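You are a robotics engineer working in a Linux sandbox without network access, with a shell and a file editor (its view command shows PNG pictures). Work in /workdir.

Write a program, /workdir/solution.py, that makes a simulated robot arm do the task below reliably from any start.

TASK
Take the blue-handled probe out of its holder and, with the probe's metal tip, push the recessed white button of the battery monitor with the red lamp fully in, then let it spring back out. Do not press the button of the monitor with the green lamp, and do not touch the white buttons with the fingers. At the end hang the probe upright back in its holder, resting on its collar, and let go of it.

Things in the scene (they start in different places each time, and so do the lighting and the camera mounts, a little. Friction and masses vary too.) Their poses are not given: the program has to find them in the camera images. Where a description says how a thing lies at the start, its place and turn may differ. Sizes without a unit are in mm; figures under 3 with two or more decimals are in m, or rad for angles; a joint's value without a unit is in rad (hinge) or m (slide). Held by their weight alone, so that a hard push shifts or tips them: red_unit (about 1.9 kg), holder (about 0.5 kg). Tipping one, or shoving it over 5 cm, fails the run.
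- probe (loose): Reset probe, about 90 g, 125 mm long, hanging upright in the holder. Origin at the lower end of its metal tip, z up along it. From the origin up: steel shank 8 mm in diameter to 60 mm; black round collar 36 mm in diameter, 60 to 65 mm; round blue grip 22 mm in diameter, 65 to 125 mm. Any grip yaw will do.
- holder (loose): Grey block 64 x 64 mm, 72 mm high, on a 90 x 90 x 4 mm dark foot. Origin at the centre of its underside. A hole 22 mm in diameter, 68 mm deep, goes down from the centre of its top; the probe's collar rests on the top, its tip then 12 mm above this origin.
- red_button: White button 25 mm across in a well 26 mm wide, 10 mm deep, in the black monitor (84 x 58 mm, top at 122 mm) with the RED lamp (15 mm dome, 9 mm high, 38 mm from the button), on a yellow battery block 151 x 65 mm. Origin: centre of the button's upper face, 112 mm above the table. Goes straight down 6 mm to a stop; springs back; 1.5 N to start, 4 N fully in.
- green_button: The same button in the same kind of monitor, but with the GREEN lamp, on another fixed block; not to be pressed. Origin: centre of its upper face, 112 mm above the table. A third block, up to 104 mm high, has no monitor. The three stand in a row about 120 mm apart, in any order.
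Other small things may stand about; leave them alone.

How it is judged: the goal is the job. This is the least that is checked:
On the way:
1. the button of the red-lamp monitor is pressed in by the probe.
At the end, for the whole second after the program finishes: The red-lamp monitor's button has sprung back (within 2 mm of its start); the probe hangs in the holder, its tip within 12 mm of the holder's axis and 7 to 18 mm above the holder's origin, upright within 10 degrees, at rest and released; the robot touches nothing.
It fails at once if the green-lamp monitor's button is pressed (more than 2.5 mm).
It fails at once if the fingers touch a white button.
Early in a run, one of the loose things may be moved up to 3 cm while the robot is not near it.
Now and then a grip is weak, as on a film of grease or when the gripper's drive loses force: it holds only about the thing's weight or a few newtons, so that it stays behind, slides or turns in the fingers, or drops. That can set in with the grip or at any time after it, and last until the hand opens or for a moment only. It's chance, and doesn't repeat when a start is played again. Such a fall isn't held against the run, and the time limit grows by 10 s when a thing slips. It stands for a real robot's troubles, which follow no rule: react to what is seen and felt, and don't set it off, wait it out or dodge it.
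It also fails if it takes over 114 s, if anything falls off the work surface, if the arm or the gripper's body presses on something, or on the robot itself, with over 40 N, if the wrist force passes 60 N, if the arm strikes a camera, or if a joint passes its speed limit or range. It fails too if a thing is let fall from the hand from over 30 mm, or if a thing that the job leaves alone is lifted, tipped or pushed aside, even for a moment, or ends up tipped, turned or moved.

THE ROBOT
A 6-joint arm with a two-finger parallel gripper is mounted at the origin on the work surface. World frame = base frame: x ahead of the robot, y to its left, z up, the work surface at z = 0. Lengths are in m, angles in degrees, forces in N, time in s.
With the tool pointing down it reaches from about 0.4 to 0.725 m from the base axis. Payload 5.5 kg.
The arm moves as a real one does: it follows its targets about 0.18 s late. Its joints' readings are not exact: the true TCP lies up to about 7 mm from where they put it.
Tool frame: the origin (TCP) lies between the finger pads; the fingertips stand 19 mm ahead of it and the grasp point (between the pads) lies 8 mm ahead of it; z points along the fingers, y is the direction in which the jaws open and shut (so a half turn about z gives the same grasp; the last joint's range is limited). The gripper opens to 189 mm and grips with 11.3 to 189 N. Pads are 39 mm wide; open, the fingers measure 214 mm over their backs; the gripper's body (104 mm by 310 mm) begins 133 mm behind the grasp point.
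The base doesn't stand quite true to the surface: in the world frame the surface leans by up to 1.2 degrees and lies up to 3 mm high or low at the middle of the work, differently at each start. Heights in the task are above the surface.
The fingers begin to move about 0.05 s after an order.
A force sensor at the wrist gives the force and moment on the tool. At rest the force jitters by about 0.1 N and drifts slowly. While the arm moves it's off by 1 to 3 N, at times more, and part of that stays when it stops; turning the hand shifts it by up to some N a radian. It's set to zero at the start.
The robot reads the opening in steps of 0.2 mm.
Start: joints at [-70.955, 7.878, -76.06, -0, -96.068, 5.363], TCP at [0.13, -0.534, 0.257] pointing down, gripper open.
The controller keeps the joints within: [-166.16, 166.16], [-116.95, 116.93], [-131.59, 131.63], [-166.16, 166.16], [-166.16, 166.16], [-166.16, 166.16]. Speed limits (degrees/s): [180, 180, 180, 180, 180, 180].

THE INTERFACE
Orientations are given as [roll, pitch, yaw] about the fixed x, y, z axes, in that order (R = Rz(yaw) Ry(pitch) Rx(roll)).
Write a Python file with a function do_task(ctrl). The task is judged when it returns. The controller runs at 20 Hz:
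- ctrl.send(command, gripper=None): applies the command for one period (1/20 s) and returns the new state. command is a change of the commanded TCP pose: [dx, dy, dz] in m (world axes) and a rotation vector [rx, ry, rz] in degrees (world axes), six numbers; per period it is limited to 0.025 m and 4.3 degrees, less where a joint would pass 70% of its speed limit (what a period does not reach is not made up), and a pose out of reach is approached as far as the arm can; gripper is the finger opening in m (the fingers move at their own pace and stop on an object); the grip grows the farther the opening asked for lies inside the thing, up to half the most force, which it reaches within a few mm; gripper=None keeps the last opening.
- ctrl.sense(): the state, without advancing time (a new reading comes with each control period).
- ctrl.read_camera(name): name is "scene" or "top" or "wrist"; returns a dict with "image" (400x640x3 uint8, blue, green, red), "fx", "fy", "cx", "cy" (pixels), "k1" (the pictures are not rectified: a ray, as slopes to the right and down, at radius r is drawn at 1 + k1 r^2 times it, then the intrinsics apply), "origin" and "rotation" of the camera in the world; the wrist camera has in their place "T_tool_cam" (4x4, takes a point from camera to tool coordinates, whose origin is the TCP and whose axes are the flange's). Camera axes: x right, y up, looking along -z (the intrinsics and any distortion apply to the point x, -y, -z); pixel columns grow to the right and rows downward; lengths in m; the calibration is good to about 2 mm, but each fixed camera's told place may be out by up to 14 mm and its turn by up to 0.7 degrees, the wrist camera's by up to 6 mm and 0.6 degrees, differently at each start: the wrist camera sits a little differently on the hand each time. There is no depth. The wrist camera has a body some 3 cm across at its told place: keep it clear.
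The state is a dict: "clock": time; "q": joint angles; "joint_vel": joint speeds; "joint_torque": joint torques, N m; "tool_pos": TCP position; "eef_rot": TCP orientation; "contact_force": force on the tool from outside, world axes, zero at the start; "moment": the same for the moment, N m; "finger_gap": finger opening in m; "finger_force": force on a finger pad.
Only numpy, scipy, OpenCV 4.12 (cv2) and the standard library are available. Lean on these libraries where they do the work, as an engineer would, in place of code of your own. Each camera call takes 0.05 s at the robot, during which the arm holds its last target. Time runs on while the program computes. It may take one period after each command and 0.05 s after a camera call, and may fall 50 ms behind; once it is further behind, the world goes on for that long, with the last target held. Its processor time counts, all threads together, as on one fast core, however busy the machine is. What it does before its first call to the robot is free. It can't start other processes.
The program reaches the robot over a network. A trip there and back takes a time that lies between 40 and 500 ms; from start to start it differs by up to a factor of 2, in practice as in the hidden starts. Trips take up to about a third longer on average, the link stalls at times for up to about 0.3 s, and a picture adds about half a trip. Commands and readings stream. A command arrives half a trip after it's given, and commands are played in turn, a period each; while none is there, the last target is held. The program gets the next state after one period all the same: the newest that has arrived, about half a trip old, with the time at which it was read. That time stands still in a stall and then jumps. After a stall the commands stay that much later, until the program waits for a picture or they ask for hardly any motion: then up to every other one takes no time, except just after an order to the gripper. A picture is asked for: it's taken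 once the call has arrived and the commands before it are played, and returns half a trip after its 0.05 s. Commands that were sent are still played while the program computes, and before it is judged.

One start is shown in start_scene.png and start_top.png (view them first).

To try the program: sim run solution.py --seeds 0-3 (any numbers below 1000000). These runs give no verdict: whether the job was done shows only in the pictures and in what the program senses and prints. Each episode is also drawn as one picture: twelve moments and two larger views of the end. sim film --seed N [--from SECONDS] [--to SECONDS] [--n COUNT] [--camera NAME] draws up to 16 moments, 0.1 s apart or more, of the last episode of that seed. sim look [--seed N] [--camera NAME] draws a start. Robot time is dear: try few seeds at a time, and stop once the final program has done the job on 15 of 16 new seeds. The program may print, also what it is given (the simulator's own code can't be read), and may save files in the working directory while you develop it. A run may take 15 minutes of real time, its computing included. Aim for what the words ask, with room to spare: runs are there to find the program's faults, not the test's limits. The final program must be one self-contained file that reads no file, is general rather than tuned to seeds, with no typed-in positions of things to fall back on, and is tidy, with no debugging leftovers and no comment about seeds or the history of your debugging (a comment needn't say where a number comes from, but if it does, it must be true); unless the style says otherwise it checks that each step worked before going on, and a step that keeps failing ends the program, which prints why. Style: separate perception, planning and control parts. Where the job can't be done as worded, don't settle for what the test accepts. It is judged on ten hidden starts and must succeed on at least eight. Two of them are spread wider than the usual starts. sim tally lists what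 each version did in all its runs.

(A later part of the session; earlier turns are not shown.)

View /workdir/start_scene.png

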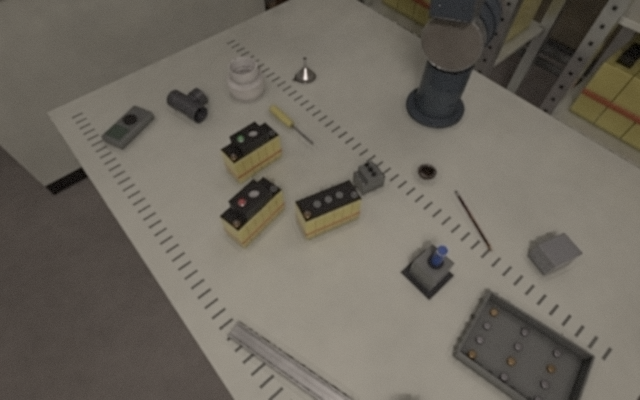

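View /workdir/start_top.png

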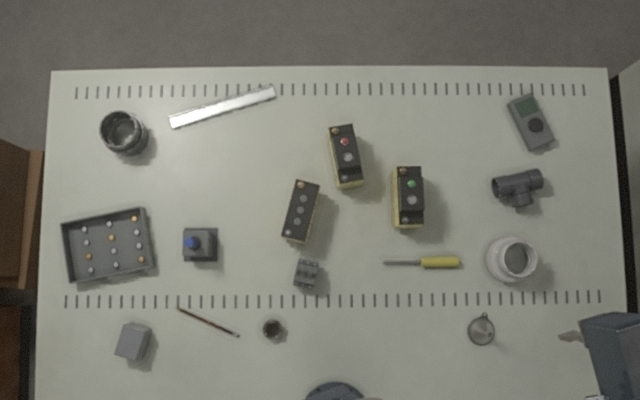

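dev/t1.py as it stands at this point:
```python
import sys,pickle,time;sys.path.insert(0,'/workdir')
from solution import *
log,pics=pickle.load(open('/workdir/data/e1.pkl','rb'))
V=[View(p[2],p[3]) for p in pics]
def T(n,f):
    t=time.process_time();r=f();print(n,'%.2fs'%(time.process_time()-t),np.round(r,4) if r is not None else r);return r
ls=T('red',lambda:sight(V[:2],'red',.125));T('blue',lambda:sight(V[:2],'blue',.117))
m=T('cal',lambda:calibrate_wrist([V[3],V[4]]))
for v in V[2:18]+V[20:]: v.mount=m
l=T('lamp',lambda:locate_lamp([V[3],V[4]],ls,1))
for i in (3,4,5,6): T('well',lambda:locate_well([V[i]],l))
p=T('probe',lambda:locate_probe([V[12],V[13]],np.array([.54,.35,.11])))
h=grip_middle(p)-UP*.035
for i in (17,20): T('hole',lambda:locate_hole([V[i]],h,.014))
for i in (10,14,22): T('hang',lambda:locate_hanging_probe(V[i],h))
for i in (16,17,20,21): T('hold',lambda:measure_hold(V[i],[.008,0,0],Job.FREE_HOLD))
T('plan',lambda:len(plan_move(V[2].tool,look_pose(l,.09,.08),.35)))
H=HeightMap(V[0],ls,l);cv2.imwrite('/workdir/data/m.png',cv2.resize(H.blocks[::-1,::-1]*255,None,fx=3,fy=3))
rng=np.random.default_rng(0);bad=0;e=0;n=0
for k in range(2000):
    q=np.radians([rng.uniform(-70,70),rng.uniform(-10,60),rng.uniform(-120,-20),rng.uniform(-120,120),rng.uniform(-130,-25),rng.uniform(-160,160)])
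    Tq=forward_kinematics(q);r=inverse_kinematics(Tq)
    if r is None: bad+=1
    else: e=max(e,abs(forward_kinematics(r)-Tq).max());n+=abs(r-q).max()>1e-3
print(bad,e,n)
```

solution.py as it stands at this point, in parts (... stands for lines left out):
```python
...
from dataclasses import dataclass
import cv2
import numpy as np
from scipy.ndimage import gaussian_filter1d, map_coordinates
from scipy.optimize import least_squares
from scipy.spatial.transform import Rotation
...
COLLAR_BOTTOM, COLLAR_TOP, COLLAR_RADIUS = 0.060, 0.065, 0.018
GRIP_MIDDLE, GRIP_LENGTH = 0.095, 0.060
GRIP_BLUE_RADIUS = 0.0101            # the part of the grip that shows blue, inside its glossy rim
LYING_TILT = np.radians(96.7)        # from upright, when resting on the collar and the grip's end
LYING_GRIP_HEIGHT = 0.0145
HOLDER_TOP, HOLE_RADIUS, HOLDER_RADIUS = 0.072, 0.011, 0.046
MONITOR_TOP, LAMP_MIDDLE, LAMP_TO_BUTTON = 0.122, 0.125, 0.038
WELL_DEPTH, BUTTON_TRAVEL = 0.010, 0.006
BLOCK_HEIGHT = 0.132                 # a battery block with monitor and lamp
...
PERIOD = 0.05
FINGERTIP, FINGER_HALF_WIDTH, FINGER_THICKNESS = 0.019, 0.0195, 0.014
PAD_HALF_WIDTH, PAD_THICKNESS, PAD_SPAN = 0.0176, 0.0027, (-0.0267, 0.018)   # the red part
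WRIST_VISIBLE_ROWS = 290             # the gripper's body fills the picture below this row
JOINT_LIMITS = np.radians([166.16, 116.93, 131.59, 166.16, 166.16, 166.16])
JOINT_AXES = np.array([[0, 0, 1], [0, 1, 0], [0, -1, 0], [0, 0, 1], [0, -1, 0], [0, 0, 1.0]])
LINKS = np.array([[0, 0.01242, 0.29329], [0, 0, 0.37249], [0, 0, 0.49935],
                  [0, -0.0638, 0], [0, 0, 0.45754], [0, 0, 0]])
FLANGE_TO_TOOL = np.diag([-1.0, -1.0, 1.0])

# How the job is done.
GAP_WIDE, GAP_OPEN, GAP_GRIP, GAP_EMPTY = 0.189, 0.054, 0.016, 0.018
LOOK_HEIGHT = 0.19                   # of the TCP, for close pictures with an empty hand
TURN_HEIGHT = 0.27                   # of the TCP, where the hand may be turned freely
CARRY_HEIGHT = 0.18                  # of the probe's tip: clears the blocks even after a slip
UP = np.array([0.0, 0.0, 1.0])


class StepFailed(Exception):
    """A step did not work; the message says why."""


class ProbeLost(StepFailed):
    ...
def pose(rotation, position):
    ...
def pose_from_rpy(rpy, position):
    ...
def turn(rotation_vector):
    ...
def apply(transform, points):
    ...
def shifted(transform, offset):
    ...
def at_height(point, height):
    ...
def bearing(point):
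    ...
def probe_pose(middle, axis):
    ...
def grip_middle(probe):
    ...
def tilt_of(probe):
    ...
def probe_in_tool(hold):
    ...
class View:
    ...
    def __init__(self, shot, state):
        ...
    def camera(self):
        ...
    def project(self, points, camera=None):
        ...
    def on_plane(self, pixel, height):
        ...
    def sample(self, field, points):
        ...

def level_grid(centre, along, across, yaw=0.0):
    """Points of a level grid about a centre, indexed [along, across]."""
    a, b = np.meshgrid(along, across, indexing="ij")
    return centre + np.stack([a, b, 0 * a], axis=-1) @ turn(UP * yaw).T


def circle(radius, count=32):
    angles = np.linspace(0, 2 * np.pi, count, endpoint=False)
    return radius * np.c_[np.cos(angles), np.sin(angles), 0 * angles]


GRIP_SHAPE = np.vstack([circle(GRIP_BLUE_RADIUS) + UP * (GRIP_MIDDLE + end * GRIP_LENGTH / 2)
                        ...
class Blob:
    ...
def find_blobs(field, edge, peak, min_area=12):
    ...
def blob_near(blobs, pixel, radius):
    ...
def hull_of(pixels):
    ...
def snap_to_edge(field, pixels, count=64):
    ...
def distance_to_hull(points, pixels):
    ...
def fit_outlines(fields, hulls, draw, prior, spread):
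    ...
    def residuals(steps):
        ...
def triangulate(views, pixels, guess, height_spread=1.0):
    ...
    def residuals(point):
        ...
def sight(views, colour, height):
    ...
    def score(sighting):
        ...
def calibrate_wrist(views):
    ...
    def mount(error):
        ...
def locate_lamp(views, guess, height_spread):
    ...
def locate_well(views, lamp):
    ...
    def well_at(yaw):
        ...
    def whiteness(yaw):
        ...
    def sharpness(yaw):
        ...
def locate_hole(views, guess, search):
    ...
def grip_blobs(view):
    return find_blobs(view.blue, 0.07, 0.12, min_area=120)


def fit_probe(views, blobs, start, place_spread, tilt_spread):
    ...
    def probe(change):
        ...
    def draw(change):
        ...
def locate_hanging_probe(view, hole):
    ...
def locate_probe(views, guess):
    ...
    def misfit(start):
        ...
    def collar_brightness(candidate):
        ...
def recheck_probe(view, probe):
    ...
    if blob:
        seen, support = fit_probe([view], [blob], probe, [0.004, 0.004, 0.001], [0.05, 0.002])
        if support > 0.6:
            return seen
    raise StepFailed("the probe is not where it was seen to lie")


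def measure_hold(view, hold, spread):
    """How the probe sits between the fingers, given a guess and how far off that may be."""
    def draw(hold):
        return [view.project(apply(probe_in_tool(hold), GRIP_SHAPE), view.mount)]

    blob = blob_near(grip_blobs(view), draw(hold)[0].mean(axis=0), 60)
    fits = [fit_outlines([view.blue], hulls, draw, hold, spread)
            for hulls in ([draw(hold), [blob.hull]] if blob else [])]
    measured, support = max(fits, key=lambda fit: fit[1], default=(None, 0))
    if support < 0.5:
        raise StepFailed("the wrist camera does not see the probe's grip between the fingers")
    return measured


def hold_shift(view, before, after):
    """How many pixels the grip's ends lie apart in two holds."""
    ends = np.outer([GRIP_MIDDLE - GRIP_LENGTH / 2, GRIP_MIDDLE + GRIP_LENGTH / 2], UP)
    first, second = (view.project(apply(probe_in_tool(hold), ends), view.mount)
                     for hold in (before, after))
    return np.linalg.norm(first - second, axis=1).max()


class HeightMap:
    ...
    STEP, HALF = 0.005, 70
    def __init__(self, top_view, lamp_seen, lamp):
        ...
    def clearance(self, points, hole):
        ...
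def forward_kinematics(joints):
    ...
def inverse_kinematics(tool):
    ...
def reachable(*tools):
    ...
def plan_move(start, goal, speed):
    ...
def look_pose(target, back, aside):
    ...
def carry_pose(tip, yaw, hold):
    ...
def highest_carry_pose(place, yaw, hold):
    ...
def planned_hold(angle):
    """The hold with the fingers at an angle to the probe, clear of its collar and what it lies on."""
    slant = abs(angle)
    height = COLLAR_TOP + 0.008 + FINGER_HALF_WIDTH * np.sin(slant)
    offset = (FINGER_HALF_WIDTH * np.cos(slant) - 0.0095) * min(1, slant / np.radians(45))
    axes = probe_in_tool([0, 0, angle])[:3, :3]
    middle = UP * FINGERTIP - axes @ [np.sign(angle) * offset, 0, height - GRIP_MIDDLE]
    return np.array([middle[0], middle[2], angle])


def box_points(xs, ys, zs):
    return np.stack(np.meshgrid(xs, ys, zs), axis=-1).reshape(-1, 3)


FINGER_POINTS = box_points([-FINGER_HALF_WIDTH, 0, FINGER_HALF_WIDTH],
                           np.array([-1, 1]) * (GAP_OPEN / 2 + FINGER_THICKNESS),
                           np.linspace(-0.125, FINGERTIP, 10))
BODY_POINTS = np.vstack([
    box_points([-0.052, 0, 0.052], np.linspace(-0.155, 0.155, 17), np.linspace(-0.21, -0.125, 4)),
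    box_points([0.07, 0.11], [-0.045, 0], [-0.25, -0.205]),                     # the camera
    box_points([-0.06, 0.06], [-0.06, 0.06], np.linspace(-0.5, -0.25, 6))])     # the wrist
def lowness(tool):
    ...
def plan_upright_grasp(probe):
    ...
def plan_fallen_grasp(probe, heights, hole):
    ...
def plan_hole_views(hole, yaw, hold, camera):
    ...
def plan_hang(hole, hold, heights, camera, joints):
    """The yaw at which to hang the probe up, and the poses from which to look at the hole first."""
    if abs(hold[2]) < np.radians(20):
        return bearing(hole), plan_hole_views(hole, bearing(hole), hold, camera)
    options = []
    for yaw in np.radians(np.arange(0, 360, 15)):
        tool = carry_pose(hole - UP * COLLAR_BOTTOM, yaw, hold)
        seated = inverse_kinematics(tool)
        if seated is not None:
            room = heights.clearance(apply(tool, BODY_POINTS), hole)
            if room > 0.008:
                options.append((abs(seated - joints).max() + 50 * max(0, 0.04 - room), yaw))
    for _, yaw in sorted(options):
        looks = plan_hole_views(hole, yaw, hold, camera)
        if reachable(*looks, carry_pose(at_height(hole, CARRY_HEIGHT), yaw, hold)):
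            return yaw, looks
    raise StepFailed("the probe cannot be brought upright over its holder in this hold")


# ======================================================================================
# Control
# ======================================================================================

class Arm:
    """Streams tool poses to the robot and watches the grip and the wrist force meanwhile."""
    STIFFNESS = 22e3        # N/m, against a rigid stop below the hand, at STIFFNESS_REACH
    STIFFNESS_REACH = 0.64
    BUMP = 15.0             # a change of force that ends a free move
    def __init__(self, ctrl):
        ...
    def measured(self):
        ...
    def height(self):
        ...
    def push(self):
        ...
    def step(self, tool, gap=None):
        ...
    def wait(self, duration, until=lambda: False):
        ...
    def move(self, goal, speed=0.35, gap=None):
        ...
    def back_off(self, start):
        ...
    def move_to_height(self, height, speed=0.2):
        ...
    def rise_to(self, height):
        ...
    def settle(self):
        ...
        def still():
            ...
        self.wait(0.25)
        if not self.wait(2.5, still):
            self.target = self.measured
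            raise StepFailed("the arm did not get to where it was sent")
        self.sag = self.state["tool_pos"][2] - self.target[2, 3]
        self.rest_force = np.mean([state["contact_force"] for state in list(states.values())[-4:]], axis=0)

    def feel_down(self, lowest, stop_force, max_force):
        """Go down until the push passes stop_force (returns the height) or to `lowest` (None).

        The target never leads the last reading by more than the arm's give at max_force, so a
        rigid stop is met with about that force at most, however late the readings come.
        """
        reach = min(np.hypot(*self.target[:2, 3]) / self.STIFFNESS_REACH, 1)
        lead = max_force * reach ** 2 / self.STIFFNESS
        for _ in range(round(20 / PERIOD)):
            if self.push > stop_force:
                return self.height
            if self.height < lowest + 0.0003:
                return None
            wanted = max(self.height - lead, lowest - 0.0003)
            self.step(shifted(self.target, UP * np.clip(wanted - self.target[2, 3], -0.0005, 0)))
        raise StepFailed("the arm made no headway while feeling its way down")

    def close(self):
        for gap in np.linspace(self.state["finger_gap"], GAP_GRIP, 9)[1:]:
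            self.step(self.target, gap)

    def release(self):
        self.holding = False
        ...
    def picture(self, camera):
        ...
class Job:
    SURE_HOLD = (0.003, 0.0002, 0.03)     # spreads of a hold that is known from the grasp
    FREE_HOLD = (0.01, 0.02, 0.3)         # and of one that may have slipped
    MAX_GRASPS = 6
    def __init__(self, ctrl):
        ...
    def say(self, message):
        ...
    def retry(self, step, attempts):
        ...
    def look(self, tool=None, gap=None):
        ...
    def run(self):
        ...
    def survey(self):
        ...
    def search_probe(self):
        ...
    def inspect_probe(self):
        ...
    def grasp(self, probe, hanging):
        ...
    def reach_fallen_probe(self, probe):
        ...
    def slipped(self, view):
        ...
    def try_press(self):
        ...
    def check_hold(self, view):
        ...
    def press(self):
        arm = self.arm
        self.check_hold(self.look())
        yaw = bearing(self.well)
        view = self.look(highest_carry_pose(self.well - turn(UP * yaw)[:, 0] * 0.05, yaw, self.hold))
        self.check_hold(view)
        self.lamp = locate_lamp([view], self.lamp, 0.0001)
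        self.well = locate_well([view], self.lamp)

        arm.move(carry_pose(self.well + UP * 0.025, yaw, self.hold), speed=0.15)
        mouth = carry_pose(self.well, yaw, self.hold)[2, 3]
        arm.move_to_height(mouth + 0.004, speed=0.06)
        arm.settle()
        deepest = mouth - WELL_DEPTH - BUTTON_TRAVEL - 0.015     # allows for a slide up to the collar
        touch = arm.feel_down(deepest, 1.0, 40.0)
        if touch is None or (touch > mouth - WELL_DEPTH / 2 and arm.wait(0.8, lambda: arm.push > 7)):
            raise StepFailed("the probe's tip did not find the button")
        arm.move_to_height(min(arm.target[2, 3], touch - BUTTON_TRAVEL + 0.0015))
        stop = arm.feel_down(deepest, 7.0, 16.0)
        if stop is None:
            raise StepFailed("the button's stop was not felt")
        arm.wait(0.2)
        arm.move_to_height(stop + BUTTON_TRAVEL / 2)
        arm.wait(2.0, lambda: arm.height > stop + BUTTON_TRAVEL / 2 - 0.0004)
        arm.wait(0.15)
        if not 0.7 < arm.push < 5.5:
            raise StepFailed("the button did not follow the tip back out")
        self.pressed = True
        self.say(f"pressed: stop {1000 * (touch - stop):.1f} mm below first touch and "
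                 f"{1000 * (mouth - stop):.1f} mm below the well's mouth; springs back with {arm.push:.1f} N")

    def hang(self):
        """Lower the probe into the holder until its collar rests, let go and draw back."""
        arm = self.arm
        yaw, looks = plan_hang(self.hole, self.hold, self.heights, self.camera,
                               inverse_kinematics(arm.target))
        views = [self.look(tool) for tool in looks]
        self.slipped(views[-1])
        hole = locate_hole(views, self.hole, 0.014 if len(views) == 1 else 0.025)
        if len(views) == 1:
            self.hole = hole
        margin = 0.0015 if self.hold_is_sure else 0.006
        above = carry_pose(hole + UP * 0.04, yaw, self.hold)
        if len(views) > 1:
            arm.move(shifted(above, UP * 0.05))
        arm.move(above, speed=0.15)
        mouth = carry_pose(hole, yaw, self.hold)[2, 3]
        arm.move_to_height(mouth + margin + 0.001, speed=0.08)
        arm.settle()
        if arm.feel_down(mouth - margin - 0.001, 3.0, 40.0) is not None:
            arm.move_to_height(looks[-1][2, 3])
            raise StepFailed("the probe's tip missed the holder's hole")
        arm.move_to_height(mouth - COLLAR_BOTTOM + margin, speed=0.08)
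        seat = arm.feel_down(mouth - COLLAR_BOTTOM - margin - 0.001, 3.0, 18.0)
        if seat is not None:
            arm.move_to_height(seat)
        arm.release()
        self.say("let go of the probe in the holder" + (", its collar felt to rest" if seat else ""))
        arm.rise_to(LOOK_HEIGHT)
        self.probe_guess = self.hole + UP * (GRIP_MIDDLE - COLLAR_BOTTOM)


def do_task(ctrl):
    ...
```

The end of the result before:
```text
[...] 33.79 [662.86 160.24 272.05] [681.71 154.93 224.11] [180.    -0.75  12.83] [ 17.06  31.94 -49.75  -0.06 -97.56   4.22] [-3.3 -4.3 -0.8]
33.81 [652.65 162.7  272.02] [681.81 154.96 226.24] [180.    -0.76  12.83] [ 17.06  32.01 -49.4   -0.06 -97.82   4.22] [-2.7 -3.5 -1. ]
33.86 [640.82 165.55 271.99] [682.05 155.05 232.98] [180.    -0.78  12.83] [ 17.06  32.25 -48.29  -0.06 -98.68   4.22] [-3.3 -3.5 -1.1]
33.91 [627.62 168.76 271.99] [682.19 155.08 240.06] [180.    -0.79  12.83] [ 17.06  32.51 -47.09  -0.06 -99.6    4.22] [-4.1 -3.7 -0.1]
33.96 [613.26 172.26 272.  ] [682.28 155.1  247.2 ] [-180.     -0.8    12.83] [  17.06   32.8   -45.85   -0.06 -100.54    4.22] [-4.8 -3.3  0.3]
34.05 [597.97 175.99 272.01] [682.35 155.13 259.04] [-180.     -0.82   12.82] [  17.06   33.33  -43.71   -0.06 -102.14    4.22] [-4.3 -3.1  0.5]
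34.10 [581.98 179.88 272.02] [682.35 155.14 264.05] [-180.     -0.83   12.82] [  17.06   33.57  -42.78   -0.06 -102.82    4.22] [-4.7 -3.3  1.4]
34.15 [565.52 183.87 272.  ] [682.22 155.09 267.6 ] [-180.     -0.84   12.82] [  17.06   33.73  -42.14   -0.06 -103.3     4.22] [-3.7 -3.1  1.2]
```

```bash
cd /workdir; python3 - <<'E'
import pickle,numpy as np
np.set_printoptions(suppress=True,linewidth=200)
log,pics,m=pickle.load(open('data/r203962.pkl','rb'))
L=[(p,g,s) for p,g,s in log]
for k in range(len(L)-1):
    p,g,s=L[k]
    if L[k+1][2]['clock']-s['clock']>0.45: print('%.2f'%s['clock'],(p*1e3).round(1),((L[k+1][2]['tool_pos']-p)*1e3).round(2))
for p,g,s in log[::3]:
    t=s['clock']
    if 34.2<t<41 or 53<t<57: print('%.2f'%t,(p*1e3).round(2),((s['tool_pos'])*1e3).round(2),s['q'].round(2),s['contact_force'].round(1),s['joint_torque'].round(1))
for p,g,s in log[::3]:
    t=s['clock']
    if 29.5<t<33.8: print('%.2f'%t,(p[2]*1e3).round(2),((s['tool_pos'][2])*1e3).round(2),s['contact_force'].round(1),s['joint_torque'].round(1))
E
```

```text
0.00 [ 130.1 -534.2  257. ] [ 0.    0.   -0.01]
5.35 [659.3  52.3 190. ] [ 0.01 -0.17  0.42]
7.24 [635.4 169.9 190. ] [-0.15 -0.15  0.67]
9.59 [462.6 165.1 190. ] [ 0.1  -0.14  0.2 ]
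11.48 [415.9 253.6 190. ] [-0.21 -0.74 -0.06]
14.59 [442.4 235.  112.6] [ 0.21 -0.37  0.52]
17.08 [442.4 235.  272. ] [-0.1  -0.06  0.34]
19.24 [634.1 144.4 272. ] [-0.22  0.6   0.41]
35.20 [415.  220.4 272. ] [-0.09 -0.01  0.4 ]
57.82 [451.3 165.  190. ] [-0.04  0.05  0.64]
59.75 [403.7 252.9 190. ] [-0.03 -0.15  0.45]
60.93 [403.7 252.9 190. ] [-0.11 -0.13  0.41]
63.08 [604.3 236.4 190. ] [-0.12 -0.04  0.42]
64.96 [558.  325.1 190. ] [ 0.16 -0.27  0.73]
66.11 [558.  325.1 190. ] [-0.27 -0.25  0.25]
67.93 [605.9 237.8 190. ] [-0.04 -0.01  0.38]
69.94 [559.6 326.5 190. ] [ 0.13 -0.1   0.74]
71.17 [559.6 326.5 190. ] [-0.27 -0.24  0.23]
73.01 [605.9 238.  190. ] [-0.04  0.06  0.36]
74.81 [559.6 326.6 190. ] [-0.16 -0.39  0.65]
76.01 [559.6 326.6 190. ] [-0.27 -0.26  0.23]
77.78 [605.7 238.  190. ] [-0.01  0.02  0.38]
79.75 [559.4 326.6 190. ] [ 0.17 -0.27  0.72]
81.00 [559.4 326.6 190. ] [-0.26 -0.25  0.24]
82.88 [605.9 238.  190. ] [-0.02 -0.04  0.38]
84.76 [559.5 326.6 190. ] [-0.   -0.26  0.7 ]
34.30 [515.69 195.99 272.01] [676.88 154.91 271.74] [  17.17   32.97  -42.72   -0.06 -103.57    4.15] [-3.3 -4.2 -0.8] [  15.7 -127.1   11.9    4.4    4.9   -0.7]
34.39 [470.05 207.06 271.98] [665.45 157.41 273.06] [  17.66   30.8   -45.62   -0.06 -102.86    4.02] [-3.8 -4.7 -1.5] [  15.  -124.9   11.9    4.5    3.9   -0.7]
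34.53 [434.85 215.65 272.  ] [637.25 164.91 274.46] [  19.03   25.69  -52.41   -0.06 -101.13    3.76] [-9.1 -1.2 -1.2] [  5.6 -87.9  20.5   4.5   4.2  -0.6]
34.67 [416.39 220.1  271.98] [615.77 170.19 274.59] [  20.11   22.06  -57.15   -0.06 -100.      3.63] [-1.3 -4.2 -1.4] [  17.4 -120.3   13.     4.6    3.3   -0.7]
34.84 [415.04 220.41 271.96] [574.77 180.7  274.97] [ 22.39  15.78 -64.92  -0.06 -98.52   3.58] [-4.6 -2.2 -0.4] [ 13.  -98.2  13.9   4.6   3.7  -0.4]
35.02 [415.04 220.41 271.96] [518.69 195.13 275.74] [ 25.99   7.87 -73.96  -0.06 -97.36   3.82] [-4.9 -3.6 -3.2] [ 11.8 -83.   16.3   4.4   3.7   0.7]
35.20 [415.04 220.41 271.96] [467.8  207.71 275.81] [ 29.76   1.23 -81.    -0.06 -96.96   4.72] [-6.5 -2.8 -0.3] [  9.8 -68.3  18.9   4.    4.    0.7]
36.17 [419.17 223.17 265.6 ] [414.92 220.43 272.35] [ 34.32  -5.25 -87.71  -0.06 -96.79   6.33] [-5.  -4.3 -0.8] [ 10.6 -62.3  21.9   0.9   3.7   0.6]
36.33 [428.82 229.61 250.79] [414.91 220.45 272.35] [ 34.32  -5.26 -87.71  -0.06 -96.78   6.34] [-5.  -4.3 -0.7] [ 10.6 -62.3  21.9   0.4   3.7   0.6]
36.48 [439.82 236.99 233.89] [414.9  220.46 272.34] [ 34.32  -5.26 -87.72  -0.06 -96.78   6.34] [-4.9 -4.3 -0.8] [ 10.6 -62.3  21.9  -0.1   3.7   0.7]
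36.63 [448.12 242.49 221.17] [415.08 220.92 271.64] [ 34.36  -5.48 -88.01  -0.06 -96.5    6.39] [-4.5 -4.4  0.1] [ 12.3 -73.7  16.6  -3.2   5.5   0.7]
36.78 [450.02 243.82 217.68] [417.9  225.02 265.84] [ 34.74  -7.72 -90.82  -0.23 -93.64   6.84] [-5.4 -3.4 -2. ] [  9.6 -53.   23.   -9.5   3.5   0.6]
36.93 [450.04 243.83 210.78] [422.81 228.16 258.15] [ 35.26 -10.82 -94.75  -0.8  -89.74   7.46] [-4.3 -2.5 -0.5] [ 12.6 -74.1  11.4  -9.8   7.8   0.7]
37.10 [450.04 243.83 199.83] [433.42 235.13 242.5 ] [  36.26  -17.22 -102.94   -1.95  -81.52    8.67] [-4.8 -5.3 -1.1] [ 10.7 -54.4  15.5 -10.    7.6   0.7]
37.25 [450.04 243.83 189.69] [442.54 241.23 228.42] [  37.03  -22.91 -110.37   -2.95  -74.08    9.61] [-5.1 -4.7 -2.7] [  9.8 -37.   24.2 -10.    6.8   0.6]
37.39 [450.01 243.82 185.23] [446.99 244.36 220.72] [  37.37  -25.85 -114.29   -3.45  -70.17   10.05] [-5.  -4.5 -2.8] [  9.9 -31.5  27.7 -10.2   6.8   0.6]
37.51 [450.01 243.82 185.23] [448.69 244.52 216.62] [  37.45  -26.55 -115.51   -3.69  -68.93   10.17] [-4.5 -4.8 -2.5] [ 10.6 -36.2  24.4  -9.8   7.6   0.7]
37.65 [450.01 243.82 185.23] [449.56 244.2  208.82] [  37.46  -26.74 -116.63   -3.84  -67.81   10.27] [-5.3 -4.5 -1.6] [ 10.8 -38.5  23.9  -9.9   7.9   0.7]
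37.84 [450.01 243.82 185.23] [449.84 243.88 195.57] [  37.47  -26.76 -118.19   -3.95  -66.25   10.39] [-4.9 -4.1 -2.4] [ 10.7 -37.6  25.4 -10.    7.7   0.6]
37.89 [450.01 243.82 185.23] [449.86 243.81 192.59] [  37.47  -26.76 -118.54   -3.97  -65.9    10.41] [-4.7 -4.3 -2.2] [ 10.7 -36.5  25.9 -10.    7.7   0.7]
38.04 [450.01 243.82 185.23] [449.9  243.72 187.22] [  37.47  -26.76 -119.17   -4.    -65.25   10.46] [-4.9 -3.7 -2.7] [ 10.8 -34.2  26.5 -10.    7.5   0.6]
38.21 [450.01 243.82 185.23] [450.01 243.72 186.03] [  37.47  -26.76 -119.31   -4.02  -65.09   10.47] [-4.3 -4.3 -2.4] [ 10.9 -32.3  25.6  -9.9   7.6   0.6]
38.44 [450.01 243.82 185.23] [450.06 243.71 185.86] [  37.47  -26.76 -119.33   -4.02  -65.06   10.47] [-4.2 -4.2 -2.3] [ 10.9 -29.6  25.5  -9.9   7.6   0.6]
38.59 [450.01 243.82 184.23] [450.05 243.69 185.84] [  37.47  -26.76 -119.34   -4.02  -65.06   10.47] [-4.1 -4.3 -2.3] [ 11.  -27.9  25.5  -9.9   7.6   0.7]
38.73 [450.01 243.82 184.05] [450.05 243.69 185.83] [  37.47  -26.76 -119.34   -4.02  -65.06   10.47] [-4.4 -4.1 -2.3] [ 11.1 -26.2  25.5  -9.9   7.6   0.6]
38.81 [450.01 243.82 184.04] [450.05 243.68 185.82] [  37.46  -26.76 -119.34   -4.02  -65.06   10.47] [-4.3 -4.1 -2.4] [ 11.1 -25.3  25.5  -9.9   7.6   0.6]
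38.98 [450.01 243.82 184.03] [450.04 243.69 185.81] [  37.47  -26.76 -119.34   -4.02  -65.06   10.47] [-4.2 -4.1 -2.4] [ 11.1 -23.3  25.3  -9.9   7.7   0.7]
39.18 [450.01 243.82 183.47] [450.05 243.72 185.03] [  37.47  -26.76 -119.43   -4.02  -64.96   10.47] [-4.8 -3.7 -2.4] [ 11.2 -19.5  25.6 -10.1   7.6   0.7]
39.33 [450.01 243.82 182.99] [450.04 243.71 184.74] [  37.47  -26.76 -119.46   -4.03  -64.93   10.47] [-4.6 -3.7 -2.2] [ 11.3 -17.1  25.5 -10.2   7.6   0.8]
39.47 [450.01 243.82 182.92] [450.04 243.73 184.7 ] [  37.47  -26.76 -119.47   -4.02  -64.92   10.5 ] [-4.5 -3.9 -2.3] [ 11.3 -14.9  25.5 -10.3   7.6   0.6]
39.62 [450.01 243.82 182.9 ] [450.03 243.72 184.66] [  37.47  -26.76 -119.47   -4.02  -64.92   10.5 ] [-4.3 -3.9 -1.9] [ 11.4 -12.3  25.3 -10.4   7.7   0.6]
39.79 [450.01 243.82 182.66] [450.03 243.75 184.17] [  37.47  -26.76 -119.53   -4.02  -64.86   10.5 ] [-4.7 -4.  -2.3] [ 11.4  -8.5  25.5 -10.5   7.6   0.6]
39.92 [450.01 243.82 182.09] [450.02 243.74 183.79] [  37.47  -26.76 -119.57   -4.02  -64.81   10.5 ] [-4.4 -3.7 -2.1] [ 11.5  -5.6  25.6 -10.7   7.6   0.6]
40.07 [450.01 243.82 181.9 ] [450.03 243.75 183.66] [  37.47  -26.76 -119.59   -4.02  -64.8    10.5 ] [-4.6 -3.8 -2.5] [ 11.6  -2.6  25.5 -10.9   7.6   0.6]
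40.17 [450.01 243.82 181.85] [450.03 243.76 183.62] [  37.47  -26.76 -119.6    -4.02  -64.79   10.5 ] [-4.4 -3.7 -2.2] [ 11.6  -0.2  25.5 -11.    7.6   0.6]
40.33 [450.01 243.82 181.79] [450.02 243.76 183.54] [  37.47  -26.76 -119.6    -4.02  -64.78   10.5 ] [-4.5 -3.9 -2.4] [ 11.6   3.1  25.4 -11.2   7.6   0.6]
40.51 [450.01 243.82 181.6 ] [450.22 243.52 183.15] [  37.47  -26.76 -119.65   -4.07  -64.73   10.5 ] [-4.2 -4.3 -2.2] [11.7  2.9 25.2 -9.6  7.6  0.7]
40.66 [450.01 243.82 180.9 ] [450.16 243.46 182.53] [  37.47  -26.73 -119.69   -4.07  -64.69   10.5 ] [-4.2 -3.9 -2.2] [11.7  2.7 25.5 -9.3  7.6  0.7]
40.83 [450.01 243.82 180.57] [450.16 243.46 182.33] [  37.47  -26.72 -119.71   -4.07  -64.67   10.5 ] [-4.6 -3.6 -2.4] [11.8  2.8 25.5 -8.6  7.6  0.8]
40.95 [450.01 243.82 180.51] [450.17 243.46 182.28] [  37.47  -26.72 -119.72   -4.07  -64.66   10.5 ] [-4.8 -3.7 -2.3] [11.8  2.8 25.5 -8.1  7.6  0.8]
53.08 [450.01 243.82 118.57] [450.14 243.51 119.7 ] [  37.46  -25.47 -126.15   -4.37  -57.     11.16] [-3.3 -3.5 -1.3] [-4.9  3.1 23.4 -5.   6.8  0.6]
53.29 [450.01 243.82 118.38] [450.13 243.52 119.47] [  37.46  -25.46 -126.17   -4.37  -56.97   11.15] [-3.  -3.5 -1.5] [-4.5  3.  23.4 -4.5  6.8  0.6]
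53.34 [450.01 243.82 118.33] [450.12 243.51 119.38] [  37.46  -25.46 -126.18   -4.37  -56.96   11.15] [-3.1 -3.3 -1.4] [-4.4  3.  23.4 -4.4  6.8  0.6]
53.58 [450.01 243.82 118.1 ] [450.11 243.52 119.12] [  37.46  -25.45 -126.2    -4.37  -56.93   11.15] [-3.3 -3.4 -1.4] [-3.9  3.  23.4 -3.9  6.8  0.6]
53.75 [450.01 243.82 117.91] [450.11 243.54 119.02] [  37.46  -25.45 -126.21   -4.37  -56.91   11.15] [-3.3 -3.5 -1.3] [-3.5  3.1 23.4 -3.6  6.8  0.5]
53.85 [450.01 243.82 117.75] [450.11 243.53 118.9 ] [  37.46  -25.44 -126.22   -4.37  -56.9    11.15] [-3.1 -3.5 -1.3] [-3.4  3.  23.4 -3.4  6.8  0.5]
53.98 [450.01 243.82 117.67] [450.1  243.54 118.79] [  37.46  -25.44 -126.23   -4.37  -56.89   11.15] [-3.2 -3.8 -1.3] [-3.1  3.1 23.4 -3.2  6.8  0.6]
54.19 [450.01 243.82 117.47] [450.09 243.55 118.53] [  37.46  -25.43 -126.26   -4.37  -56.85   11.15] [-3.4 -3.5 -1.1] [-2.7  3.  23.4 -2.9  6.8  0.6]
54.33 [450.01 243.82 117.28] [450.08 243.55 118.37] [  37.46  -25.43 -126.27   -4.37  -56.84   11.15] [-3.2 -3.4 -1.2] [-2.4  3.  23.4 -2.7  6.8  0.6]
54.46 [450.01 243.82 117.15] [450.08 243.55 118.24] [  37.46  -25.42 -126.28   -4.37  -56.82   11.15] [-3.3 -3.3 -1.4] [-2.1  3.  23.4 -2.5  6.8  0.6]
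54.64 [450.01 243.82 117.04] [450.08 243.56 118.11] [  37.46  -25.42 -126.29   -4.37  -56.8    11.15] [-3.2 -3.4 -1.1] [-1.7  3.  23.4 -2.2  6.8  0.7]
54.77 [450.01 243.82 116.85] [450.09 243.58 117.94] [  37.46  -25.41 -126.31   -4.37  -56.78   11.15] [-3.2 -3.4 -1. ] [-1.5  3.  23.4 -2.1  6.7  0.7]
54.87 [450.01 243.82 116.73] [450.1  243.59 117.81] [  37.46  -25.41 -126.32   -4.37  -56.76   11.15] [-3.3 -3.3 -0.6] [-1.3  3.2 23.1 -2.   6.7  0.7]
55.02 [450.01 243.82 116.59] [450.13 243.62 117.69] [  37.46  -25.4  -126.34   -4.37  -56.73   11.16] [-3.6 -3.6 -0.1] [-1.   3.5 22.7 -1.9  6.6  0.7]
55.24 [450.01 243.82 116.5 ] [450.16 243.64 117.56] [  37.46  -25.4  -126.35   -4.37  -56.71   11.18] [-3.7 -3.6  1.6] [-0.5  4.2 22.  -1.7  6.6  0.6]
55.38 [450.01 243.82 116.87] [450.2  243.69 117.49] [  37.46  -25.4  -126.36   -4.37  -56.69   11.18] [-3.9 -3.9  2.8] [-0.3  4.7 21.4 -1.6  6.5  0.6]
55.54 [450.01 243.82 116.94] [450.22 243.71 117.39] [  37.46  -25.39 -126.37   -4.37  -56.67   11.18] [-4.3 -4.4  4.5] [-0.   5.4 20.6 -1.5  6.4  0.6]
55.69 [450.01 243.82 116.94] [450.26 243.74 117.34] [  37.46  -25.39 -126.38   -4.37  -56.66   11.18] [-4.5 -4.5  5.7] [-0.1  5.7 20.3 -1.6  6.4  0.6]
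55.81 [450.01 243.82 116.94] [450.27 243.75 117.33] [  37.46  -25.39 -126.38   -4.37  -56.65   11.18] [-4.6 -4.6  5.5] [-0.   5.3 20.7 -1.6  6.3  0.6]
56.00 [450.01 243.82 116.94] [450.27 243.74 117.34] [  37.46  -25.39 -126.38   -4.37  -56.65   11.18] [-4.5 -4.7  5.7] [-0.   4.1 22.4 -1.5  5.6  0.6]
56.12 [450.01 243.82 116.94] [450.11 243.65 117.11] [  37.46  -25.39 -126.4    -4.37  -56.66   11.18] [-4.3 -4.1 -1.3] [ 0.1  3.7 24.2 -1.4  5.   0.6]
56.27 [450.06 243.84 121.59] [450.12 243.65 117.12] [  37.46  -25.39 -126.4    -4.37  -56.65   11.18] [-4.5 -4.1 -1.5] [ 0.5  3.4 25.4 -1.3  4.2  0.5]
56.42 [450.06 243.84 141.05] [450.11 243.65 117.11] [  37.46  -25.39 -126.4    -4.37  -56.65   11.18] [-4.4 -4.  -1.4] [ 0.7  3.  26.9 -1.2  3.4  0.5]
56.52 [450.06 243.84 165.89] [450.11 243.65 117.11] [  37.46  -25.39 -126.4    -4.37  -56.65   11.18] [-4.5 -4.1 -1.5] [ 1.   2.7 27.9 -1.1  2.9  0.5]
56.67 [450.06 243.84 185.34] [450.12 243.64 117.11] [  37.46  -25.39 -126.4    -4.37  -56.65   11.18] [-4.6 -3.9 -1.4] [ 1.3  1.5 30.5 -1.   1.8  0.4]
56.82 [450.06 242.47 189.99] [447.99 241.87 116.12] [  37.46  -25.39 -126.38   -4.37  -57.05   11.18] [-4.9 -5.1 -4.7] [  2.4 -39.1  80.2  -0.   -1.    0. ]
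29.61 206.21 207.35 [-4.6 -2.6  2.3] [ -10.  -109.3   20.3    4.3    3.6   -0.4]
29.77 206.05 207.26 [-4.6 -2.6  2.6] [  -9.9 -110.6   20.2    4.3    3.5   -0.4]
29.94 206.04 207.55 [-5.  -2.9  2.4] [  -9.9 -106.3   20.2    4.3    3.6   -0.4]
30.10 206.04 207.44 [-5.3 -3.2  2.9] [  -9.9 -105.9   20.3    4.3    3.8   -0.4]
30.15 205.95 207.16 [-5.1 -3.   2.8] [  -9.9 -106.    20.4    4.3    3.7   -0.4]
30.38 205.51 206.68 [-4.9 -2.7  5.8] [  -9.8 -105.8   19.     4.3    3.8   -0.4]
30.48 205.46 206.66 [-5.2 -2.9  6.6] [  -9.8 -105.9   18.7    4.3    3.9   -0.4]
30.62 206.05 206.65 [-5.2 -3.   7. ] [  -9.8 -105.9   18.5    4.3    3.9   -0.4]
30.73 209.18 206.62 [-5.2 -2.9  7.9] [  -9.8 -106.2   18.2    4.3    4.    -0.4]
31.01 209.18 206.64 [-5.3 -2.9  7.7] [  -9.8 -102.5   18.3    4.3    4.1   -0.4]
31.12 209.18 206.58 [-5.6 -3.2  9.1] [  -9.8 -101.5   17.8    4.3    4.2   -0.4]
31.23 209.18 206.59 [-5.6 -3.1  9.4] [ -9.8 -99.9  23.5   4.3   3.1  -0.4]
31.38 209.18 206.58 [-5.6 -3.1  9.1] [ -9.8 -91.8  50.5   4.3  -3.5  -0.4]
31.57 209.18 206.58 [-2.5 -2.2  9. ] [ -9.8 -90.1  57.9   4.3  -5.2  -0.4]
31.72 209.18 206.59 [-2.1 -2.1  8.8] [ -9.8 -90.   58.6   4.3  -5.3  -0.4]
31.82 209.18 206.59 [-2.1 -2.2  8.9] [ -9.8 -90.   58.7   4.3  -5.3  -0.4]
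32.05 209.18 206.58 [-2.3 -2.3  8.8] [ -9.8 -90.   58.8   4.3  -5.4  -0.4]
32.12 209.18 206.58 [-2.2 -2.1  9. ] [ -9.8 -90.   58.8   4.3  -5.4  -0.4]
32.25 209.18 206.6 [-2.1 -2.2  8.8] [ -9.8 -90.   58.8   4.3  -5.4  -0.4]
32.48 209.18 206.59 [-2.2 -2.2  8.9] [ -9.8 -90.   58.8   4.3  -5.4  -0.4]
32.65 209.18 206.59 [-2.1 -2.3  8.9] [ -9.8 -90.   58.8   4.3  -5.4  -0.4]
32.73 209.18 206.6 [-2.3 -2.3  8.8] [ -9.8 -90.   58.8   4.3  -5.3  -0.4]
32.93 209.18 206.58 [-2.2 -2.3  9. ] [ -9.8 -90.   58.8   4.3  -5.4  -0.4]
33.08 213.84 206.58 [-2.1 -2.3  8.9] [ -9.8 -90.   58.8   4.3  -5.4  -0.4]
33.25 232.8 206.59 [-2.2 -2.1  9. ] [ -9.8 -90.   58.8   4.3  -5.4  -0.4]
33.40 255.7 206.58 [-2.1 -2.1  8.8] [ -9.8 -90.   58.7   4.3  -5.4  -0.4]
33.49 270.73 206.59 [-2.2 -2.1  8.9] [ -9.8 -89.9  58.9   4.3  -5.4  -0.4]
33.71 272.05 214.63 [-5.  -2.9 -1.7] [ -9.8 -54.2  74.1   4.3  -4.5  -0.4]
```

```bash
cd /workdir; cat > dev/t2.py <<'E'
import sys,pickle,time;sys.path.insert(0,'/workdir')
from solution import *
np.set_printoptions(suppress=True,linewidth=200,precision=3)
ims=[]
for f,ii,g,hole in (('r203962',(13,14),[.595,.309,.02],[.4424,.235,.08]),('r203419',(13,14),[.62,.5,.02],[.5534,.337,.074])):
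    log,pics,m=pickle.load(open(f'/workdir/data/{f}.pkl','rb'));hole=np.array(hole)
    V=[View(p[2],p[3]) for p in pics[:16]]
    for v in V[2:]: v.mount=m
    ls=sight(V[:1],'red',.125);l=locate_lamp(V[2:4],ls,1);H=HeightMap(V[0],ls,l)
    p=locate_probe([V[i] for i in ii],np.array(g));print(p,np.degrees(tilt_of(p)))
    for lean in np.radians(np.arange(10,50,5)):
        s=tilt_of(p)-lean
        for a,r in((s,0),(-s,np.pi)):
            hold=planned_hold(a);tool=p@pose(turn(UP*r),np.zeros(3))@np.linalg.inv(probe_in_tool(hold))
            q=inverse_kinematics(tool);q2=inverse_kinematics(pose(tool[:3,:3],at_height(tool[:3,3],.27)))
            print(round(np.degrees(lean)),r>0,tool[:3,2],tool[:3,3],'%.3f %.3f'%(H.clearance(apply(tool,BODY_POINTS),hole),H.clearance(apply(tool,FINGER_POINTS),hole)),None if q is None else np.degrees(q).round(),q2 is not None)
    ims.append(np.hstack([pics[ii[0]][2]['image'],cv2.resize(cv2.cvtColor(H.blocks[::-1,::-1]*255,cv2.COLOR_GRAY2BGR),(400,400))]))
cv2.imwrite('/workdir/data/m.png',np.vstack(ims))
E
python3 dev/t2.py
```

View /workdir/data/m.png

```bash
cd /workdir; sim film --seed 2 --from 100 --to 124 --n 12 --camera wrist
```

```text
[[ 0.044  0.403  0.914  0.509]
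 [ 0.019 -0.915  0.403  0.271]
 [ 0.999  0.    -0.048  0.027]
 [ 0.     0.     0.     1.   ]] 92.72765291919865
10 False [-0.159 -0.07  -0.985] [0.596 0.309 0.034] 0.025 1.000 None False
10 True [-0.159 -0.07  -0.985] [0.596 0.309 0.034] 0.025 1.000 [ 31.  43. -56.   1. -91.   7.] True
15 False [-0.237 -0.104 -0.966] [0.597 0.309 0.035] 0.024 1.000 None False
15 True [-0.237 -0.104 -0.966] [0.597 0.309 0.035] 0.024 1.000 [  31.   52.  -44.    2. -100.    7.] False
20 False [-0.313 -0.138 -0.94 ] [0.598 0.31  0.036] 0.022 1.000 None False
20 True [-0.313 -0.138 -0.94 ] [0.598 0.31  0.036] 0.022 1.000 [  30.   62.  -28.    2. -110.    7.] False
25 False [-0.387 -0.17  -0.906] [0.599 0.31  0.037] 0.019 1.000 None False
25 True [-0.387 -0.17  -0.906] [0.599 0.31  0.037] 0.019 1.000 None False
30 False [-0.458 -0.202 -0.866] [0.6   0.311 0.038] 0.040 1.000 None False
30 True [-0.458 -0.202 -0.866] [0.6   0.311 0.038] 0.040 1.000 None False
35 False [-0.525 -0.231 -0.819] [0.6   0.311 0.039] 0.039 1.000 None False
35 True [-0.525 -0.231 -0.819] [0.6   0.311 0.039] 0.039 1.000 None False
40 False [-0.588 -0.259 -0.766] [0.601 0.311 0.039] 0.035 1.000 None False
40 True [-0.588 -0.259 -0.766] [0.601 0.311 0.039] 0.035 1.000 None False
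45 False [-0.647 -0.285 -0.707] [0.601 0.311 0.039] -0.001 1.000 None False
45 True [-0.647 -0.285 -0.707] [0.601 0.311 0.039] -0.001 1.000 None False
[[ 0.045  0.908  0.417  0.583]
 [ 0.098 -0.42   0.902  0.412]
 [ 0.994  0.    -0.108  0.022]
 [ 0.     0.     0.     1.   ]] 96.19265127574624
10 False [-0.073 -0.158 -0.985] [0.623 0.498 0.022] 1.000 1.000 None False
10 True [-0.073 -0.158 -0.985] [0.623 0.498 0.022] 1.000 1.000 None False
15 False [-0.109 -0.235 -0.966] [0.623 0.499 0.023] 1.000 1.000 None False
15 True [-0.109 -0.235 -0.966] [0.623 0.499 0.023] 1.000 1.000 None False
20 False [-0.144 -0.31  -0.94 ] [0.624 0.501 0.025] 1.000 1.000 None False
20 True [-0.144 -0.31  -0.94 ] [0.624 0.501 0.025] 1.000 1.000 None False
25 False [-0.177 -0.384 -0.906] [0.624 0.502 0.026] 1.000 1.000 None False
25 True [-0.177 -0.384 -0.906] [0.624 0.502 0.026] 1.000 1.000 None False
30 False [-0.21  -0.454 -0.866] [0.625 0.503 0.027] 1.000 1.000 None False
30 True [-0.21  -0.454 -0.866] [0.625 0.503 0.027] 1.000 1.000 None False
35 False [-0.241 -0.521 -0.819] [0.625 0.504 0.027] 1.000 1.000 None False
35 True [-0.241 -0.521 -0.819] [0.625 0.504 0.027] 1.000 1.000 None False
40 False [-0.27  -0.583 -0.766] [0.625 0.504 0.028] 1.000 1.000 None False
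40 True [-0.27  -0.583 -0.766] [0.625 0.504 0.028] 1.000 1.000 None False
45 False [-0.297 -0.642 -0.707] [0.626 0.504 0.028] 1.000 1.000 None False
45 True [-0.297 -0.642 -0.707] [0.626 0.504 0.028] 1.000 1.000 None False
```

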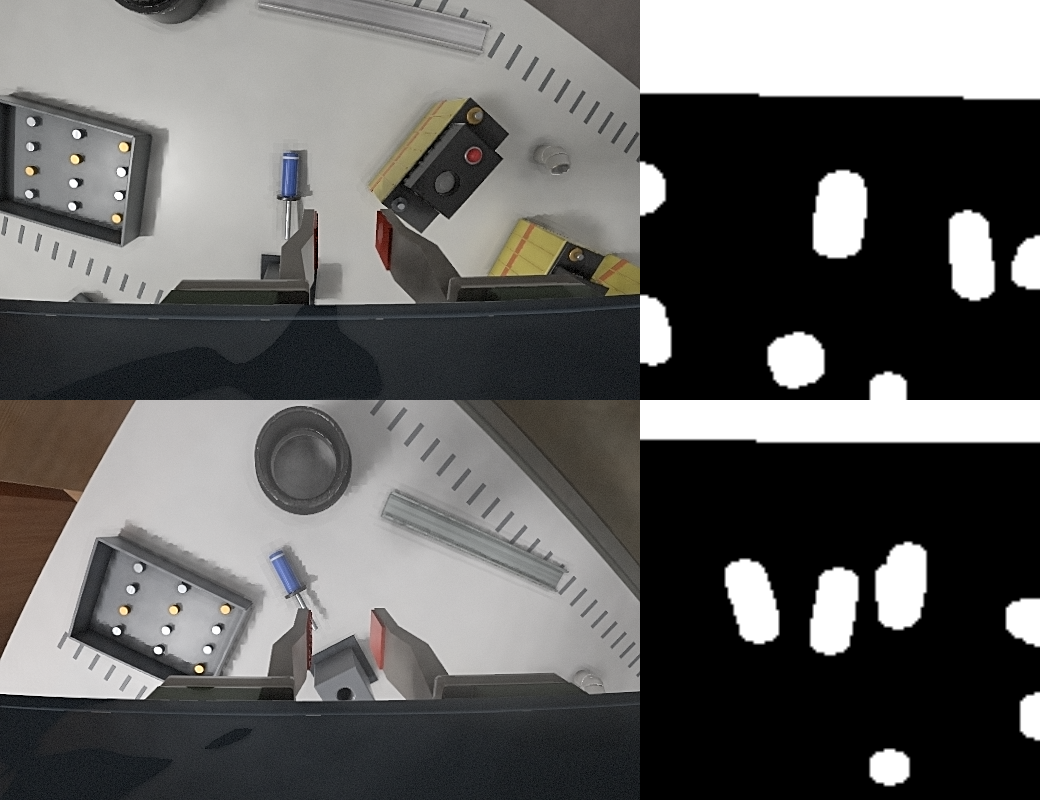

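```text
picture: /workdir/pics/part_0_2.png
```

View /workdir/pics/part_0_2.png

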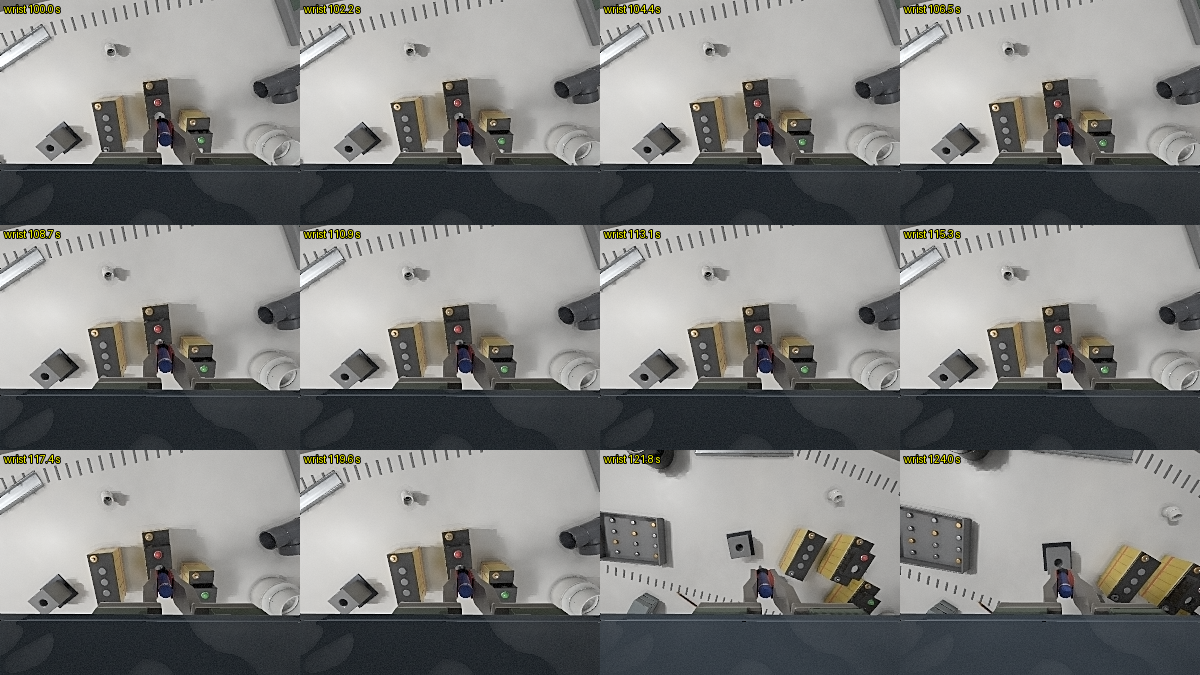

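```bash
cd /workdir; python3 - <<'E'
s=open('solution.py').read()
def rep(a,b):
    global s
    assert s.count(a)==1,(s.count(a),a)
    s=s.replace(a,b)
def between(a,b,new):
    global s
    i=s.index(a);j=s.index(b,i);s=s[:i]+new+s[j:]
rep('''    return find_blobs(view.blue, 0.07, 0.12, min_area=120)
''','''    """Blue regions, joined across the bands of sheen that cut the grip in two."""
    joined = cv2.morphologyEx(view.blue, cv2.MORPH_CLOSE, np.ones((9, 9)))
    return find_blobs(joined, 0.07, 0.12, min_area=120)
''')
between('def measure_hold','def hold_shift','''def region_mask(view, pixels):
    mask = np.zeros(view.grey.shape, np.uint8)
    return cv2.fillConvexPoly(mask, np.round(hull_of(pixels)).astype(np.int32), 1).astype(bool)


def measure_hold(view, hold, spread):
    """How the probe sits between the fingers, given a guess and how far off that may be.

    One fit starts from the guess and one from the blue between the pads (the fingers' own
    blue reflections lie outside them). The second wins if it covers clearly more blue.
    """
    def draw(hold):
        return [view.project(apply(probe_in_tool(hold), GRIP_SHAPE), view.mount)]

    def blue_covered(hold):
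        return (np.minimum(view.blue[region_mask(view, draw(hold)[0])], 0.14) - 0.06).sum()

    slot = box_points([-0.05, 0.07], [-view.gap / 2, view.gap / 2], [PAD_SPAN[0]])
    pieces = find_blobs(view.blue * region_mask(view, view.project(slot, view.mount)), 0.07, 0.11, 40)
    if pieces:
        measured, support = fit_outlines([view.blue], draw(hold), draw, hold, spread)
        hull = np.vstack([piece.hull for piece in pieces])
        other, other_support = fit_outlines([view.blue], [hull], draw, hold, spread)
        if blue_covered(other) > 1.05 * blue_covered(measured):
            measured, support = other, other_support
        if support > 0.45:
            return measured
    raise StepFailed("the wrist camera does not see the probe's grip between the fingers")


''')
between('def box_points','FINGER_POINTS','')
rep('''def circle(radius''','''def box_points(xs, ys, zs):
    return np.stack(np.meshgrid(xs, ys, zs), axis=-1).reshape(-1, 3)


def circle(radius''')
rep('''    STIFFNESS = 22e3        # N/m, against a rigid stop below the hand, at STIFFNESS_REACH
    STIFFNESS_REACH = 0.64
''','''    STIFFNESS = 22e3        # N/m, against a rigid stop below the hand
''')
rep('''        reach = min(np.hypot(*self.target[:2, 3]) / self.STIFFNESS_REACH, 1)
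        lead = max_force * reach ** 2 / self.STIFFNESS
''','''        lead = max_force / self.STIFFNESS
''')
rep('''    def close(self):''','''    def feel_up(self, distance, least_force):
        """Go up slowly; returns the greatest height at which something still pushed from below."""
        start, followed_to = self.height, self.height
        for _ in range(round(5 / PERIOD)):
            if self.height > start + distance:
                break
            if self.push > least_force:
                followed_to = max(followed_to, self.height)
            self.step(shifted(self.target, UP * 0.0004))
        return followed_to

    def close(self):''')
between('''        arm.move(carry_pose(self.well + UP * 0.025''','''    def hang(self)''','''        arm.move(carry_pose(self.well + UP * 0.025, yaw, self.hold), speed=0.15)
        mouth = carry_pose(self.well, yaw, self.hold)[2, 3]
        arm.move_to_height(mouth + 0.003, speed=0.06)
        arm.settle()
        if arm.feel_down(mouth - 0.002, 4.0, 44.0) is not None:
            raise StepFailed("the probe's tip missed the button's well")
        touch = arm.feel_down(mouth - WELL_DEPTH - 0.005, 1.0, 44.0, give=0.002)
        if touch is None:
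            raise StepFailed("the probe's tip did not find the button")
        arm.move_to_height(min(arm.target[2, 3], touch - BUTTON_TRAVEL + 0.001))
        stop = arm.feel_down(touch - BUTTON_TRAVEL - 0.001, 7.0, 20.0)
        if stop is None:      # the probe is sliding in a weak grip, until its collar meets the fingers
            stop = arm.feel_down(touch - BUTTON_TRAVEL - COLLAR_GAP - 0.005, 7.0, 36.0)
        if stop is None or touch - stop < BUTTON_TRAVEL - 0.002:
            raise StepFailed("the button's travel and stop were not felt")
        rebound = arm.feel_up(BUTTON_TRAVEL, 0.8) - stop
        if rebound < BUTTON_TRAVEL / 3:
            raise StepFailed("the button did not follow the tip back out")
        self.pressed = True
        self.say(f"pressed: first touch {1000 * (mouth - touch):.1f} mm down the well, stop "
                 f"{1000 * (touch - stop):.1f} mm further, felt springing back for {1000 * rebound:.1f} mm")

''')
rep('''    def feel_down(self, lowest, stop_force, max_force):''','''    def feel_down(self, lowest, stop_force, max_force, give=0.0):''')
rep('''        The target never leads the last reading by more than the arm's give at max_force, so a
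        rigid stop is met with about that force at most, however late the readings come.
''','''        The target never leads the last reading by more than the arm yields at max_force, plus
        any give in the thing below, so about that force is not passed however late readings come.
''')
rep('lead = max_force / self.STIFFNESS','lead = max_force / self.STIFFNESS + give')
rep('height = COLLAR_TOP + 0.008 +','height = COLLAR_TOP + COLLAR_GAP +')
rep('''UP = np.array''','''COLLAR_GAP = 0.007                   # left between the fingertips and the collar
UP = np.array''')
rep('''mouth - margin - 0.001, 3.0, 40.0)''','''mouth - margin - 0.001, 4.0, 44.0)''')
rep('''margin - 0.001, 3.0, 18.0)
        if seat is not None:
            arm.move_to_height(seat)
''','''margin - 0.001, 3.0,
                             20.0 if self.hold_is_sure else 32.0)
''')
rep("margin = 0.0015 if self.hold_is_sure else 0.006","margin = 0.0015 if self.hold_is_sure else 0.005")
open('solution.py','w').write(s)
E
cat > dev/t3.py <<'E'
import sys,pickle,time;sys.path.insert(0,'/workdir')
from solution import *
np.set_printoptions(suppress=True,linewidth=200,precision=1)
for f in sys.argv[1:]:
    log,pics,m=pickle.load(open(f,'rb'));print(f);ref=None
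    for i,p in enumerate(pics):
        if p[1]=='wrist' and .018<p[3]['finger_gap']<.023:
            v=View(p[2],p[3]);v.mount=m
            o=[]
            for g in ([0,-.005,0],[0,.02,0],[.005,-.01,.3],[-.005,0,-.3]):
                try: o.append(measure_hold(v,np.array(g),Job.FREE_HOLD))
                except StepFailed: o.append(np.full(3,np.nan))
            ref=o[0] if ref is None else ref
            print(i,p[0],*[x*[1e3,1e3,57.3] for x in o],'%.2f'%hold_shift(v,ref,o[0]),probe_in_tool(o[0])[:3,3]*1e3)
E
python3 dev/t3.py data/r*.pkl; python3 dev/t1.py | grep -A3 -E "probe|hang"
```

```text
data/r203419.pkl
6 13.3 [ 0.2 -3.3 -1.2] [ 0.2 -3.1 -1.1] [ 0.7 -3.7 -0.4] [-0.5 -3.1 -2.4] 0.00 [-1.7  0.  91.7]
7 15.4 [-11.7  -4.6 -25.1] [-11.8  -4.4 -25.1] [-11.7  -4.7 -25.1] [-11.8  -4.5 -25.1] 25.12 [-52.    0.   81.4]
8 17.1 [-11.5  -4.5 -25. ] [-11.7  -4.1 -25. ] [-11.4  -4.6 -25. ] [-11.7  -4.2 -25. ] 24.81 [-51.7   0.   81.6]
9 18.8 [ 0.9 -4.  -1.7] [ 0.6 -3.5 -1.6] [ 1.  -4.3 -1.7] [-1.4 -2.6 -5.1] 0.86 [-2.   0.  90.9]
data/r203962.pkl
6 15.4 [ 2.9 -7.5 -1.8] [ 2.9 -6.8 -2.4] [ 2.9 -7.6 -1.8] [ 2.8 -7.4 -1.8] 0.00 [-0.1  0.  87.4]
7 17.8 [ 3.  -7.6 -1.5] [ 2.9 -7.4 -1.5] [ 3.  -7.7 -1.5] [ 0.2 -6.5 -6. ] 0.19 [ 0.5  0.  87.3]
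8 20.0 [ 2.2 -5.9 -0.9] [ 2.1 -5.2 -1.1] [ 2.4 -6.1 -0.7] [ 1.7 -5.5 -1.5] 0.61 [ 0.7  0.  89.1]
9 36.0 [ 2.9 -7.3 -1.2] [ 2.8 -7.  -1.1] [ 3.  -7.4 -1.2] [ 2.9 -7.2 -1.2] 0.42 [ 1.   0.  87.7]
probe 0.14s [[-0.9532  0.3021  0.0147  0.552 ]
 [-0.302  -0.9533  0.0047  0.3373]
 [ 0.0154  0.      0.9999  0.0158]
 [ 0.      0.      0.      1.    ]]
--
hang 0.05s [[-0.9315  0.3634  0.0159  0.5517]
 [-0.3634 -0.9316  0.0062  0.337 ]
 [ 0.017   0.      0.9999  0.0158]
 [ 0.      0.      0.      1.    ]]
hang 0.05s [[-0.9276  0.3732  0.0174  0.5515]
 [-0.3732 -0.9277  0.007   0.3368]
 [ 0.0188  0.      0.9998  0.0158]
 [ 0.      0.      0.      1.    ]]
hang 0.04s [[-0.9761  0.2166  0.0146  0.5521]
 [-0.2166 -0.9763  0.0032  0.338 ]
 [ 0.0149  0.      0.9999  0.0158]
 [ 0.      0.      0.      1.    ]]
```

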